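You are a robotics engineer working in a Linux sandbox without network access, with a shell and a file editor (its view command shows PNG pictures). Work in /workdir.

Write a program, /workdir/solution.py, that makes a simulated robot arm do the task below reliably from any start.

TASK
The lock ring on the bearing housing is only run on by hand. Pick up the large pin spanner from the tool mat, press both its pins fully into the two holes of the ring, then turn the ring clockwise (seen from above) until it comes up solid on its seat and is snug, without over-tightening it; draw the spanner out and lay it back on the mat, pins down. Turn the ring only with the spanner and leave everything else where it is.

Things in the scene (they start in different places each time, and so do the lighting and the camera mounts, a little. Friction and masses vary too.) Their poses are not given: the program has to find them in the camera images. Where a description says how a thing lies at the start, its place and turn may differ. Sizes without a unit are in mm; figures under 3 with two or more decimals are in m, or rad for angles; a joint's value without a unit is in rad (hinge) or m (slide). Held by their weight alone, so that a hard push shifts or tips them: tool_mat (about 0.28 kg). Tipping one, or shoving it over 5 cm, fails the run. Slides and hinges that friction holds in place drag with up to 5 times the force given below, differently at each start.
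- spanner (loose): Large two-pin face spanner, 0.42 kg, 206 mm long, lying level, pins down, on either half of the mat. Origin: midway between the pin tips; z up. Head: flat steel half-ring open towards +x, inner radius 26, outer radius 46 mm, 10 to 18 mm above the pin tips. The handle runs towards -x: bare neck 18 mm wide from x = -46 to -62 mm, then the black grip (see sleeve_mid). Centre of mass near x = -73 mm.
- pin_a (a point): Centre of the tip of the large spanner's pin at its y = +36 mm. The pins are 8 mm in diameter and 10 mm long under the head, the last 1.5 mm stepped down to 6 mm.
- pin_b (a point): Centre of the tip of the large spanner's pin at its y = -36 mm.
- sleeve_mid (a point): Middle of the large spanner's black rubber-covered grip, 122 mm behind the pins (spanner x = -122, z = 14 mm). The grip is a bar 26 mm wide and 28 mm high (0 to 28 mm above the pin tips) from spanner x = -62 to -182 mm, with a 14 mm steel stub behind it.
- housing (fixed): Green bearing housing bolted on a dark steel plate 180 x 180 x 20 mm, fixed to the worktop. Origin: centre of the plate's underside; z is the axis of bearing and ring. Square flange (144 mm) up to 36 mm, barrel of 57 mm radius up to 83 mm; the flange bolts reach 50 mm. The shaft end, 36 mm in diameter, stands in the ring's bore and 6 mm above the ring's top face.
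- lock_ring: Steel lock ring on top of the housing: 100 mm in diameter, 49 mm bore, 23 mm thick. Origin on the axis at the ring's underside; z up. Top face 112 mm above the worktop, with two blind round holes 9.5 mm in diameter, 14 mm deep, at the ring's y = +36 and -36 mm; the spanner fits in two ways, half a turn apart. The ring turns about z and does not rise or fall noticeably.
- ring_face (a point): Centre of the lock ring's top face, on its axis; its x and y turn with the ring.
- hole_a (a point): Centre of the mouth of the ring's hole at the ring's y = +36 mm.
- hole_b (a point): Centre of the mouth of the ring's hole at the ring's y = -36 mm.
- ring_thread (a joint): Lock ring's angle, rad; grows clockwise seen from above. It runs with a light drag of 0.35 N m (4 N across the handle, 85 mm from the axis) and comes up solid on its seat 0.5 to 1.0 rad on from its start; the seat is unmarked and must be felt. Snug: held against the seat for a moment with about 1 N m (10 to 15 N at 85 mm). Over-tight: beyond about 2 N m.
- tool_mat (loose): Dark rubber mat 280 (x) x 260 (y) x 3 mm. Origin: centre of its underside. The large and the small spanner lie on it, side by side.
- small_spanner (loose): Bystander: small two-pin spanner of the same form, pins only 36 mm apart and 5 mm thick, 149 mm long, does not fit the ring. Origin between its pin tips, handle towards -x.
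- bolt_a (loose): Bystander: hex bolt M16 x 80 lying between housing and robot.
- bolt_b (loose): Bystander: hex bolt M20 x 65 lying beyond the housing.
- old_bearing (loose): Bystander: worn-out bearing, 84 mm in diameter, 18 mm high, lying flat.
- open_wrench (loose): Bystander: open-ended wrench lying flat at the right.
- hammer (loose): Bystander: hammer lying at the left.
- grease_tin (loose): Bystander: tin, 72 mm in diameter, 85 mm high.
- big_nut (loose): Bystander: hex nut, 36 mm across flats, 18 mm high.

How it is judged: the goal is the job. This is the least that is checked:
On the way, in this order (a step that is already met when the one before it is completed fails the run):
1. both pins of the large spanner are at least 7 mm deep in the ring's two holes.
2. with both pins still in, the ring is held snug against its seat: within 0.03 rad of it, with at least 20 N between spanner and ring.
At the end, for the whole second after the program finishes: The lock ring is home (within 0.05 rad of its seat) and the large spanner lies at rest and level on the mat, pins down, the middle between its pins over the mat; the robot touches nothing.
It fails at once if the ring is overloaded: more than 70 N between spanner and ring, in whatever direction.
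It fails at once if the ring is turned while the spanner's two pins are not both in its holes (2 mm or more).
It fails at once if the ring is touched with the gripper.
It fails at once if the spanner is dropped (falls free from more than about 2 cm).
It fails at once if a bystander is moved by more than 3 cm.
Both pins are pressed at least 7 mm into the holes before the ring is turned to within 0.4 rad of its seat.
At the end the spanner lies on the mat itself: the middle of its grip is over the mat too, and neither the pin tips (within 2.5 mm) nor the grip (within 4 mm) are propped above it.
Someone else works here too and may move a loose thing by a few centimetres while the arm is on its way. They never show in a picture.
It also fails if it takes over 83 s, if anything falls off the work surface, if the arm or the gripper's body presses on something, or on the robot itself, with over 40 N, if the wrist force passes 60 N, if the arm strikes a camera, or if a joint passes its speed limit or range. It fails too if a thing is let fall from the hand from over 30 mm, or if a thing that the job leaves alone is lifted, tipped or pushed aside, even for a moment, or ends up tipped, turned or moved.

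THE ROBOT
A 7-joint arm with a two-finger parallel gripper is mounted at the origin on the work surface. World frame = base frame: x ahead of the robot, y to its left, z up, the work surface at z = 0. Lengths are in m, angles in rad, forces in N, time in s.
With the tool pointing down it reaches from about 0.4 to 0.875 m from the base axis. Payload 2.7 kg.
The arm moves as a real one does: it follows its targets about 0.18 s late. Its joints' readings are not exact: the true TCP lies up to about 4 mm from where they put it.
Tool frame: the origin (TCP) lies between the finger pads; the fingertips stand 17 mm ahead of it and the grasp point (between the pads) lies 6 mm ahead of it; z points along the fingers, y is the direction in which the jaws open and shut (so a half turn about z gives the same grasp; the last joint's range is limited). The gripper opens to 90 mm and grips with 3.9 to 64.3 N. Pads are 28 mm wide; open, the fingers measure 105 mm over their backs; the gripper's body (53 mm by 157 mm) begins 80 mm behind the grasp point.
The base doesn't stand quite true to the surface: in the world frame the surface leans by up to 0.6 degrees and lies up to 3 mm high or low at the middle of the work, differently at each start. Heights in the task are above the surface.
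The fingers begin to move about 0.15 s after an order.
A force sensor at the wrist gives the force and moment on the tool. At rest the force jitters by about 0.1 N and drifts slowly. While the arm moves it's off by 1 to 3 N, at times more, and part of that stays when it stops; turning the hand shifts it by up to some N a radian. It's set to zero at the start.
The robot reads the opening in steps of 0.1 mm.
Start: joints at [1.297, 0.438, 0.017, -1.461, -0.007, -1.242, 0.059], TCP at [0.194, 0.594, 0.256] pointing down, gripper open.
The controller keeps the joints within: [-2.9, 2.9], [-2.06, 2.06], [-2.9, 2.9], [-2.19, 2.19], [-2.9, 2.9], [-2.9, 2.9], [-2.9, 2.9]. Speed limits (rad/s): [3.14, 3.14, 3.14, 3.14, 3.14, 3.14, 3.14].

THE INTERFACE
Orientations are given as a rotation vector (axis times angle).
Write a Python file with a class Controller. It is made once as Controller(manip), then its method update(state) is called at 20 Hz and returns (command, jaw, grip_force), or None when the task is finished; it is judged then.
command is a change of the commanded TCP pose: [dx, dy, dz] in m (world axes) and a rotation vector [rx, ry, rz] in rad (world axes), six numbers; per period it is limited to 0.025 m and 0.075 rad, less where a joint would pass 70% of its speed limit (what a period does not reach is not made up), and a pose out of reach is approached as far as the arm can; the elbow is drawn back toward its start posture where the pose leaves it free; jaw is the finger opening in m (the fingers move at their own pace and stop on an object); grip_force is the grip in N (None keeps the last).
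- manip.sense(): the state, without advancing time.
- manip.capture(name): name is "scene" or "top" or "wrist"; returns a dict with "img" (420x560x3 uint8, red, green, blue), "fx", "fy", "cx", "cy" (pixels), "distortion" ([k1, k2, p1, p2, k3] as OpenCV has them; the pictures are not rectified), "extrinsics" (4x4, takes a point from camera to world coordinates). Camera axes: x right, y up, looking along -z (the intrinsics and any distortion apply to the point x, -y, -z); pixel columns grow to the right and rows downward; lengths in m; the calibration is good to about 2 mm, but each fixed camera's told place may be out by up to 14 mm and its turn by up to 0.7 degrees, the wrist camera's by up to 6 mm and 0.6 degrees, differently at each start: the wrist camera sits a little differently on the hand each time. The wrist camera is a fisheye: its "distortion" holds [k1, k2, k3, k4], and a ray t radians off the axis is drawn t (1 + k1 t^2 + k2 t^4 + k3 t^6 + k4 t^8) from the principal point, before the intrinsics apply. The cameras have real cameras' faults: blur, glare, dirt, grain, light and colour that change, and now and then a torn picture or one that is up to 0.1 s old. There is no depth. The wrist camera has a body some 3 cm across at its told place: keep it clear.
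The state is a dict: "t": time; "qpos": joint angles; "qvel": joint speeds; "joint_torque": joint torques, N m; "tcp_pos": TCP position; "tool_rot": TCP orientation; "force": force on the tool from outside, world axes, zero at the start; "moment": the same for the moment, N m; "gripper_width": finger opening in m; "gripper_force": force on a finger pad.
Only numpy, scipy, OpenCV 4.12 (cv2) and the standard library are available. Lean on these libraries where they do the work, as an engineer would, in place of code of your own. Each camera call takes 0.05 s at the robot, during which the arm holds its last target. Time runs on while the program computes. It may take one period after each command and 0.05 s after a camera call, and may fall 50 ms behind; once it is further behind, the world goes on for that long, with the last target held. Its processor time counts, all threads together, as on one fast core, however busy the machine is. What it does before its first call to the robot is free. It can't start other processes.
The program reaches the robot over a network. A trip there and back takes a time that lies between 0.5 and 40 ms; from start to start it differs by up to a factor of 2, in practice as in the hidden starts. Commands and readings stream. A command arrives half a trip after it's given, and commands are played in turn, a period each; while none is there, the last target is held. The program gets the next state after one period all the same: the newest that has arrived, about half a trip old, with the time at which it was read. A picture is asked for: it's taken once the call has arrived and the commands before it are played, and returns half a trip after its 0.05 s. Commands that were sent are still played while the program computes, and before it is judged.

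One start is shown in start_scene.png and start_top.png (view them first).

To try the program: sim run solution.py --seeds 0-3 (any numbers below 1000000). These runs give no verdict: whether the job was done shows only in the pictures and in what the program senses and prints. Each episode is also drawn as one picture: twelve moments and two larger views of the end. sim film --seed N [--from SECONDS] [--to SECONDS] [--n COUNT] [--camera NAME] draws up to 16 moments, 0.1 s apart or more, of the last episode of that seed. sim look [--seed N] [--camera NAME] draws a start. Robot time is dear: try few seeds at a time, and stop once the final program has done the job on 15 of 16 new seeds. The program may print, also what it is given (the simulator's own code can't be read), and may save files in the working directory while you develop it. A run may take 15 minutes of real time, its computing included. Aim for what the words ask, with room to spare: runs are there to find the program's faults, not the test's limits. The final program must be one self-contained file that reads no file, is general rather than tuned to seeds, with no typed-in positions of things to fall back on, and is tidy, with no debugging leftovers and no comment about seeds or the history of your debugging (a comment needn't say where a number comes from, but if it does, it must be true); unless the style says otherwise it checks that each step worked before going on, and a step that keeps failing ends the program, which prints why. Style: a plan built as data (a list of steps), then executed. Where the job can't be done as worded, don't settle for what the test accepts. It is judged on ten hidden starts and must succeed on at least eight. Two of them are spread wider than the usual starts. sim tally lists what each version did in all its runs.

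View /workdir/start_scene.png

View /workdir/start_top.png

```bash
cd /workdir; ls -la; sim --help; sim run --help; sim look --help; sim film --help; nproc; python3 -c "import cv2,scipy,numpy;print(cv2.__version__,scipy.__version__,numpy.__version__)"
```

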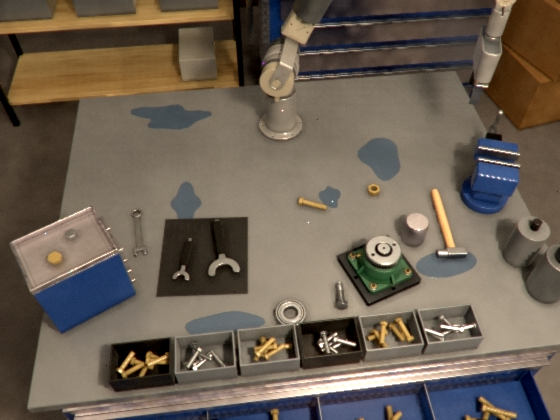

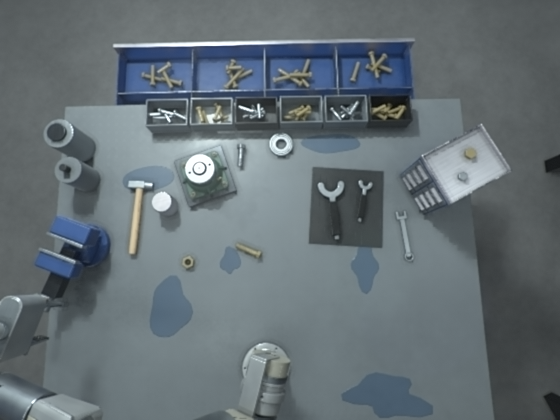

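```text
total 588
drwxr-xr-x  3 agent agent   4096 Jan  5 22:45 .
drwxr-xr-x 23 root  root    4096 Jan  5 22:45 ..
drwxr-xr-x  2 agent agent   4096 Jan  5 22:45 pics
-rw-r--r--  1 agent agent 346985 Jan  1  1970 start_scene.png
-rw-r--r--  1 agent agent 239422 Jan  1  1970 start_top.png
usage: sim [-h] {run,look,film,tally} ...

positional arguments:
  {run,look,film,tally}

options:
  -h, --help            show this help message and exit
usage: sim run [-h] [--seeds SEEDS] [--film] program

positional arguments:
  program

options:
  -h, --help     show this help message and exit
  --seeds SEEDS
  --film
usage: sim look [-h] [--seed SEED] [--camera CAMERA]

options:
  -h, --help       show this help message and exit
  --seed SEED
  --camera CAMERA
usage: sim film [-h] [--seed SEED] [--from START] [--to STOP] [--n N]
                [--camera CAMERA]

options:
  -h, --help       show this help message and exit
  --seed SEED
  --from START
  --to STOP
  --n N
  --camera CAMERA
4
4.12.0 1.16.1 2.3.5
```

```bash
cd /workdir; ls -la . pics; sim tally; for s in 1 2 3; do sim look --seed $s --camera top; done; sim look --seed 1 --camera wrist; ls pics
```

```text
.:
total 588
drwxr-xr-x  3 agent agent   4096 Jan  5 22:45 .
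drwxr-xr-x 23 root  root    4096 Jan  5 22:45 ..
drwxr-xr-x  2 agent agent   4096 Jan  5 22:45 pics
-rw-r--r--  1 agent agent 346985 Jan  1  1970 start_scene.png
-rw-r--r--  1 agent agent 239422 Jan  1  1970 start_top.png

pics:
total 8
drwxr-xr-x 2 agent agent 4096 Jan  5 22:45 .
drwxr-xr-x 3 agent agent 4096 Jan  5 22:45 ..
no runs yet
picture: /workdir/pics/look_1.png
picture: /workdir/pics/look_2.png
picture: /workdir/pics/look_3.png
picture: /workdir/pics/look_4.png
look_1.png
look_2.png
look_3.png
look_4.png
```

View /workdir/pics/look_1.png

View /workdir/pics/look_2.png

View /workdir/pics/look_3.png

View /workdir/pics/look_4.png

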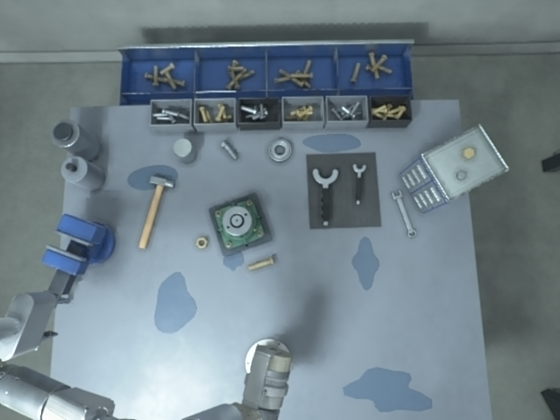

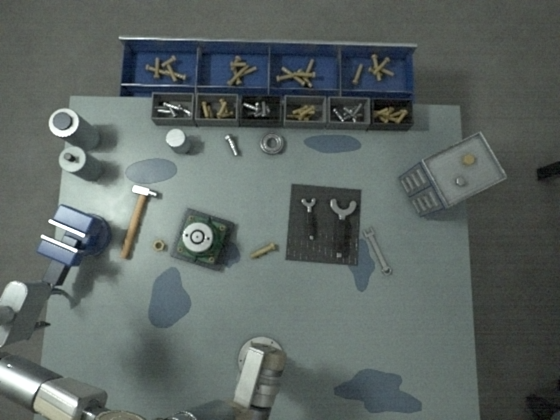

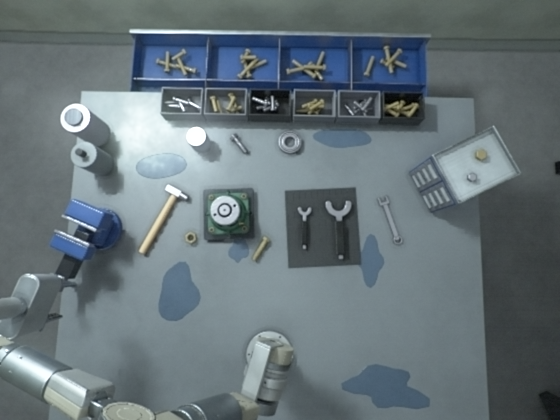

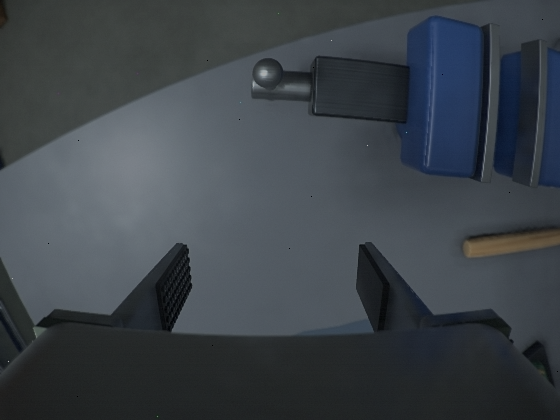

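```bash
cd /workdir; mkdir -p d; cat > probe0.py <<'E'
import numpy as np, pickle, time
from scipy.spatial.transform import Rotation as R
np.set_printoptions(precision=4,suppress=True)
class Controller:
    def __init__(s,m): s.m=m
    def update(s,st):
        print(st)
        out={'st':st}
        for n in ('scene','top','wrist'):
            c=s.m.capture(n); out[n]=c
            print(n,{k:v for k,v in c.items() if k!='img'})
        T=np.eye(4);T[:3,:3]=R.from_rotvec(st['tool_rot']).as_matrix();T[:3,3]=st['tcp_pos']
        print(T);print(np.linalg.inv(T)@c['extrinsics'])
        pickle.dump(out,open('d/p0_%d.pkl'%(int(abs(out['top']['extrinsics'][0][3])*1e7)%100000),'wb'))
        return None
E
sim run probe0.py --seeds 0-1; ls d
```

```text
seed 0: ran (1.53 s)
  peaks (forces smoothed over 0.04 s; joint_speed as a share of its limit): {'wrist_N': 0.02, 'joint_speed': 0.0}
  printed:
    {'t': 0.0, 'qpos': array([ 1.2971,  0.4393,  0.0166, -1.4623, -0.0073, -1.2418,  0.0585]), 'qvel': array([-0.0013, -0.0004, -0.0012,  0.0002,  0.0011,  0.0025,  0.0004]), 'joint_torque': array([ -0.0377, -28.6926,  -1.0829,  11.3923,  -0.5438,  -0.0076,
             0.0099]), 'tcp_pos': array([0.1934, 0.5939, 0.2546]), 'tool_rot': array([ 2.5415,  1.8451, -0.0022]), 'force': array([0., 0., 0.]), 'moment': array([-0.0014, -0.0009, -0.0022]), 'gripper_force': 0.0, 'gripper_width': 0.089562}
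    scene {'fx': 533.1666666666667, 'fy': 533.1666666666667, 'cx': 286.26666666666665, 'cy': 221.39999999999998, 'distortion': array([-0.0038,  0.    ,  0.    ,  0.    ,  0.    ]), 'extrinsics': array([[ 0.1368, -0.7808,  0.6096,  1.4614],
           [ 0.9905,  0.0986, -0.0961, -0.1853],
           [ 0.015 ,  0.6169,  0.7869,  1.3482],
           [ 0.    ,  0.    ,  0.    ,  1.    ]])}
    top {'fx': 383.55333333333334, 'fy': 383.55333333333334, 'cx': 279.5, 'cy': 209.5, 'distortion': array([-0.05,  0.06,  0.  ,  0.  ,  0.  ]), 'extrinsics': array([[-0.013 ,  0.9879, -0.1544,  0.3198],
           [-0.9999, -0.0136, -0.0027, -0.0585],
           [-0.0048,  0.1544,  0.988 ,  1.3567],
           [ 0.    ,  0.    ,  0.    ,  1.    ]])}
    wrist {'fx': 366.8875, 'fy': 366.625, 'cx': 279.5, 'cy': 209.5, 'distortion': array([-0.012,  0.   ,  0.   ,  0.   ]), 'extrinsics': array([[ 0.9509,  0.2994,  0.0787,  0.2174],
           [-0.3096,  0.9196,  0.2417,  0.6668],
           [ 0.    , -0.2542,  0.9671,  0.4166],
           [ 0.    ,  0.    ,  0.    ,  1.    ]])}
    [[ 0.3097  0.9508 -0.0006  0.1934]
     [ 0.9508 -0.3097 -0.0016  0.5939]
     [-0.0017 -0.0001 -1.      0.2546]
     [ 0.      0.      0.      1.    ]]
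    [[ 0.0001  0.9676  0.2526  0.0765]
     [ 1.     -0.     -0.0001  0.0003]
     [-0.0001  0.2526 -0.9676 -0.1621]
     [ 0.      0.      0.      1.    ]]
seed 1: ran (1.57 s)
  peaks (forces smoothed over 0.04 s; joint_speed as a share of its limit): {'wrist_N': 0.02, 'joint_speed': 0.0}
  printed:
    {'t': 0.0, 'qpos': array([ 1.2971,  0.4393,  0.0166, -1.4623, -0.0073, -1.2418,  0.0585]), 'qvel': array([-0.0012,  0.    ,  0.0013,  0.0012,  0.0004,  0.    ,  0.0005]), 'joint_torque': array([ -0.2559, -28.437 ,  -1.14  ,  15.4041,  -0.5493,   0.0143,
             0.0097]), 'tcp_pos': array([0.1934, 0.5939, 0.2546]), 'tool_rot': array([ 2.5415,  1.8452, -0.0022]), 'force': array([0., 0., 0.]), 'moment': array([ 0.0021, -0.0049,  0.0015]), 'gripper_force': 0.0, 'gripper_width': 0.089562}
    scene {'fx': 533.1666666666667, 'fy': 533.1666666666667, 'cx': 286.26666666666665, 'cy': 221.39999999999998, 'distortion': array([-0.0038,  0.    ,  0.    ,  0.    ,  0.    ]), 'extrinsics': array([[ 0.1599, -0.7679,  0.6203,  1.4782],
           [ 0.9871,  0.1189, -0.1073, -0.1961],
           [ 0.0086,  0.6295,  0.777 ,  1.2924],
           [ 0.    ,  0.    ,  0.    ,  1.    ]])}
    top {'fx': 383.55333333333334, 'fy': 383.55333333333334, 'cx': 279.5, 'cy': 209.5, 'distortion': array([-0.05,  0.06,  0.  ,  0.  ,  0.  ]), 'extrinsics': array([[-0.0197,  0.9878, -0.1547,  0.3035],
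           [-0.9998, -0.0209, -0.0059, -0.0366],
           [-0.009 ,  0.1546,  0.9879,  1.3704],
           [ 0.    ,  0.    ,  0.    ,  1.    ]])}
    wrist {'fx': 366.8875, 'fy': 366.625, 'cx': 279.5, 'cy': 209.5, 'distortion': array([-0.012,  0.   ,  0.   ,  0.   ]), 'extrinsics': array([[ 0.9509,  0.2994,  0.0787,  0.2174],
           [-0.3096,  0.9196,  0.2417,  0.6669],
           [ 0.    , -0.2542,  0.9671,  0.4166],
           [ 0.    ,  0.    ,  0.    ,  1.    ]])}
    [[ 0.3097  0.9509 -0.0006  0.1934]
     [ 0.9508 -0.3097 -0.0016  0.5939]
     [-0.0017 -0.0001 -1.      0.2546]
     [ 0.      0.      0.      1.    ]]
    [[ 0.0001  0.9676  0.2526  0.0765]
     [ 1.     -0.     -0.0001  0.0003]
     [-0.0001  0.2526 -0.9676 -0.1621]
     [ 0.      0.      0.      1.    ]]
2 run
p0_34995.pkl
p0_97906.pkl
```

```bash
cd /workdir; for s in $(seq 4 19); do sim look --seed $s --camera top >/dev/null; done; ls pics; python3 -c "
import cv2,numpy as np
ims=[cv2.imread('pics/look_%d.png'%i)[90:320,110:450] for i in range(5,21)]
cv2.imwrite('m.png',cv2.resize(np.vstack([np.hstack(ims[i*4:i*4+4]) for i in range(4)]),None,fx=1.3,fy=1.3,interpolation=cv2.INTER_CUBIC))"
```

View /workdir/m.png

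```text
look_1.png
look_10.png
look_11.png
look_12.png
look_13.png
look_14.png
look_15.png
look_16.png
look_17.png
look_18.png
look_19.png
look_2.png
look_20.png
look_3.png
look_4.png
look_5.png
look_6.png
look_7.png
look_8.png
look_9.png
```

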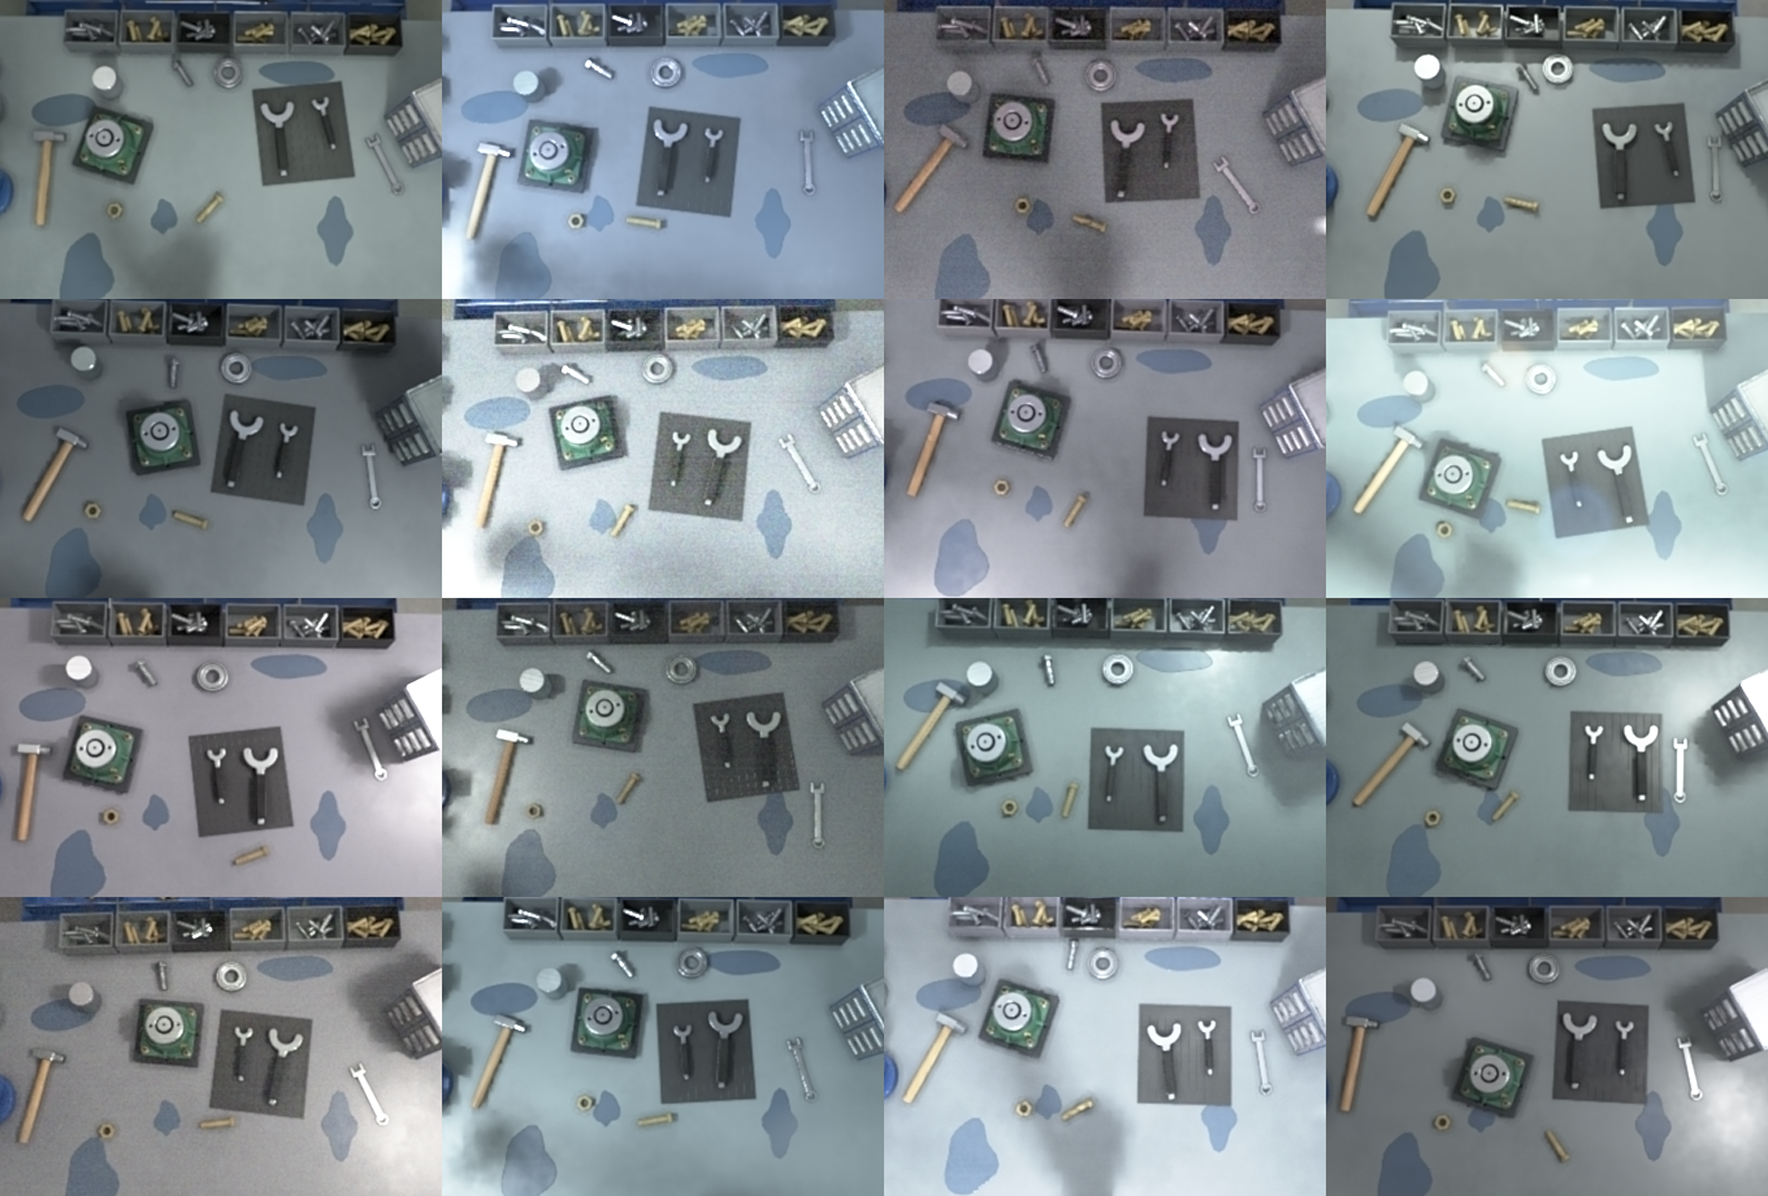

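```bash
cd /workdir; cat > core0.py <<'E'
import cv2
import numpy as np
from scipy.spatial.transform import Rotation
cv2.setNumThreads(1)
def rot2(a):
    return np.array([[np.cos(a), -np.sin(a)], [np.sin(a), np.cos(a)]])
class View:
    def __init__(self, shot):
        self.rgb = shot["img"].astype(np.float32)
        self.grey = self.rgb.mean(axis=2)
        self.pose = np.array(shot["extrinsics"])
        self.focal = np.array([shot["fx"], shot["fy"]])
        self.centre = np.array([shot["cx"], shot["cy"]])
        self.k = np.array(shot["distortion"])
    def project(self, pts):
        p = (pts - self.pose[:3, 3]) @ self.pose[:3, :3] * [1, -1, -1]
        xy = p[..., :2] / np.maximum(p[..., 2:], 1e-3)
        r = np.maximum(np.linalg.norm(xy, axis=-1, keepdims=True), 1e-9)
        k=self.k
        if len(k) == 4:
            t = np.arctan(r); s = t*(1+k[0]*t**2+k[1]*t**4+k[2]*t**6+k[3]*t**8)/r
        else:
            s = 1+k[0]*r**2+k[1]*r**4+k[4]*r**6
        return xy*s*self.focal+self.centre
    def plan(self, img, lo, hi, z, step):
        x, y = np.meshgrid(np.arange(lo[0], hi[0], step), np.arange(lo[1], hi[1], step), indexing='ij')
        uv = self.project(np.dstack([x, y, np.full_like(x, z)])).astype(np.float32)
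        return cv2.remap(img, uv, None, cv2.INTER_LINEAR, borderMode=cv2.BORDER_REPLICATE)
def grid(half, step):
    n=int(round(half/step)); a=np.arange(-n,n+1)*step
    return np.meshgrid(a,a,indexing='ij')
def ring_t(x,y):
    r=np.hypot(x,y); return ((r<.018)|((r>.0245)&(r<.05))).astype(np.float32), r<.062
def sp_t(x,y):
    r=np.hypot(x,y)
    steel=((r>.026)&(r<.046)&(x<0))|(np.hypot(x,abs(y)-.036)<.01)|((x<-.04)&(x>-.062)&(abs(y)<.009))
    grip=(x<=-.062)&(abs(y)<.013)
    return (steel-0.2*grip).astype(np.float32), (np.hypot(x+.015,y)<.06)&(x<.025)
def match(img,tf,half,step,yaws):
    X,Y=grid(half,step); best=None
    for a in yaws:
        t,m=tf(np.cos(a)*X+np.sin(a)*Y,-np.sin(a)*X+np.cos(a)*Y)
        t=cv2.GaussianBlur(t,(0,0),0.8)
        s=np.nan_to_num(cv2.matchTemplate(img,t,cv2.TM_CCOEFF_NORMED,mask=m.astype(np.float32)),posinf=0,neginf=0)
        i=np.unravel_index(s.argmax(),s.shape)
        if best is None or s[i]>best[0]:
            s2=s.copy(); cv2.circle(s2,(int(i[1]),int(i[0])),int(.05/step),0,-1)
            best=(s[i],(np.array(i)+len(X)//2)*step,a,s2.max())
    return best
E
cat > t0.py <<'E'
from core0 import *
import pickle,glob,time
c=pickle.load(open(glob.glob('d/p0*')[0],'rb'))['top']
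for i in [1,2,3]+list(range(5,21)):
    c['img']=cv2.imread('pics/look_%d.png'%i)[...,::-1]
    v=View(c);lo=np.array([.25,-.6]);hi=np.array([.95,.6]);t=time.time()
    r=match(v.plan(v.grey,lo,hi,.112,.003),ring_t,.062,.003,[0])
    s=match(v.plan(v.grey,lo,hi,.021,.004),sp_t,.076,.004,np.arange(-3.14,3.14,.15))
    print(i,'ring %.2f %.2f'%(r[0],r[3]),r[1]+lo,'sp %.2f %.2f'%(s[0],s[3]),s[1]+lo,round(s[2],2),time.time()-t)
E
python3 t0.py
```

```text
1 ring 0.87 0.50 [0.466 0.114] sp 0.96 0.56 [ 0.65  -0.196] 0.01 0.5716292858123779
2 ring 0.90 0.51 [0.418 0.246] sp 0.93 0.49 [ 0.538 -0.256] -0.14 0.528062105178833
3 ring 0.92 0.54 [0.505 0.156] sp 0.96 0.52 [ 0.534 -0.236] 0.01 0.4760143756866455
5 ring 0.89 0.51 [0.553 0.27 ] sp 0.95 0.51 [ 0.654 -0.188] 0.01 0.555103063583374
6 ring 0.84 0.48 [0.52  0.267] sp 0.91 0.57 [ 0.602 -0.052] -0.14 0.6049473285675049
7 ring 0.90 0.53 [0.598 0.207] sp 0.97 0.59 [ 0.598 -0.092] -0.14 0.5642833709716797
8 ring 0.92 0.51 [0.643 0.156] sp 0.93 0.54 [ 0.59  -0.228] 0.01 0.6375012397766113
9 ring 0.90 0.51 [0.565 0.126] sp 0.97 0.54 [ 0.618 -0.104] -0.29 0.5690772533416748
10 ring 0.87 0.51 [0.583 0.183] sp 0.96 0.58 [ 0.562 -0.2  ] -0.29 0.4980292320251465
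11 ring 0.85 0.57 [0.613 0.174] sp 0.96 0.56 [ 0.554 -0.332] 0.01 0.519010066986084
12 ring 0.93 0.47 [0.454 0.21 ] sp 0.95 0.55 [ 0.522 -0.212] 0.16 0.6009633541107178
13 ring 0.91 0.48 [0.523 0.294] sp 0.95 0.54 [ 0.518 -0.136] 0.01 0.5479581356048584
14 ring 0.92 0.46 [0.625 0.12 ] sp 0.96 0.55 [ 0.618 -0.308] 0.01 0.6454620361328125
15 ring 0.91 0.50 [0.538 0.276] sp 0.95 0.54 [ 0.526 -0.18 ] 0.01 0.620396614074707
16 ring 0.93 0.52 [0.535 0.162] sp 0.94 0.57 [ 0.578 -0.288] 0.01 0.6520993709564209
17 ring 0.90 0.54 [0.577 0.114] sp 0.93 0.50 [ 0.562 -0.212] -0.29 0.5938856601715088
18 ring 0.76 0.50 [0.601 0.126] sp 0.92 0.61 [ 0.614 -0.204] -0.14 0.66684889793396
19 ring 0.92 0.58 [0.616 0.21 ] sp 0.93 0.55 [ 0.582 -0.192] 0.01 0.6977207660675049
20 ring 0.88 0.54 [0.451 0.117] sp 0.96 0.54 [ 0.61  -0.124] -0.14 0.6314880847930908
```

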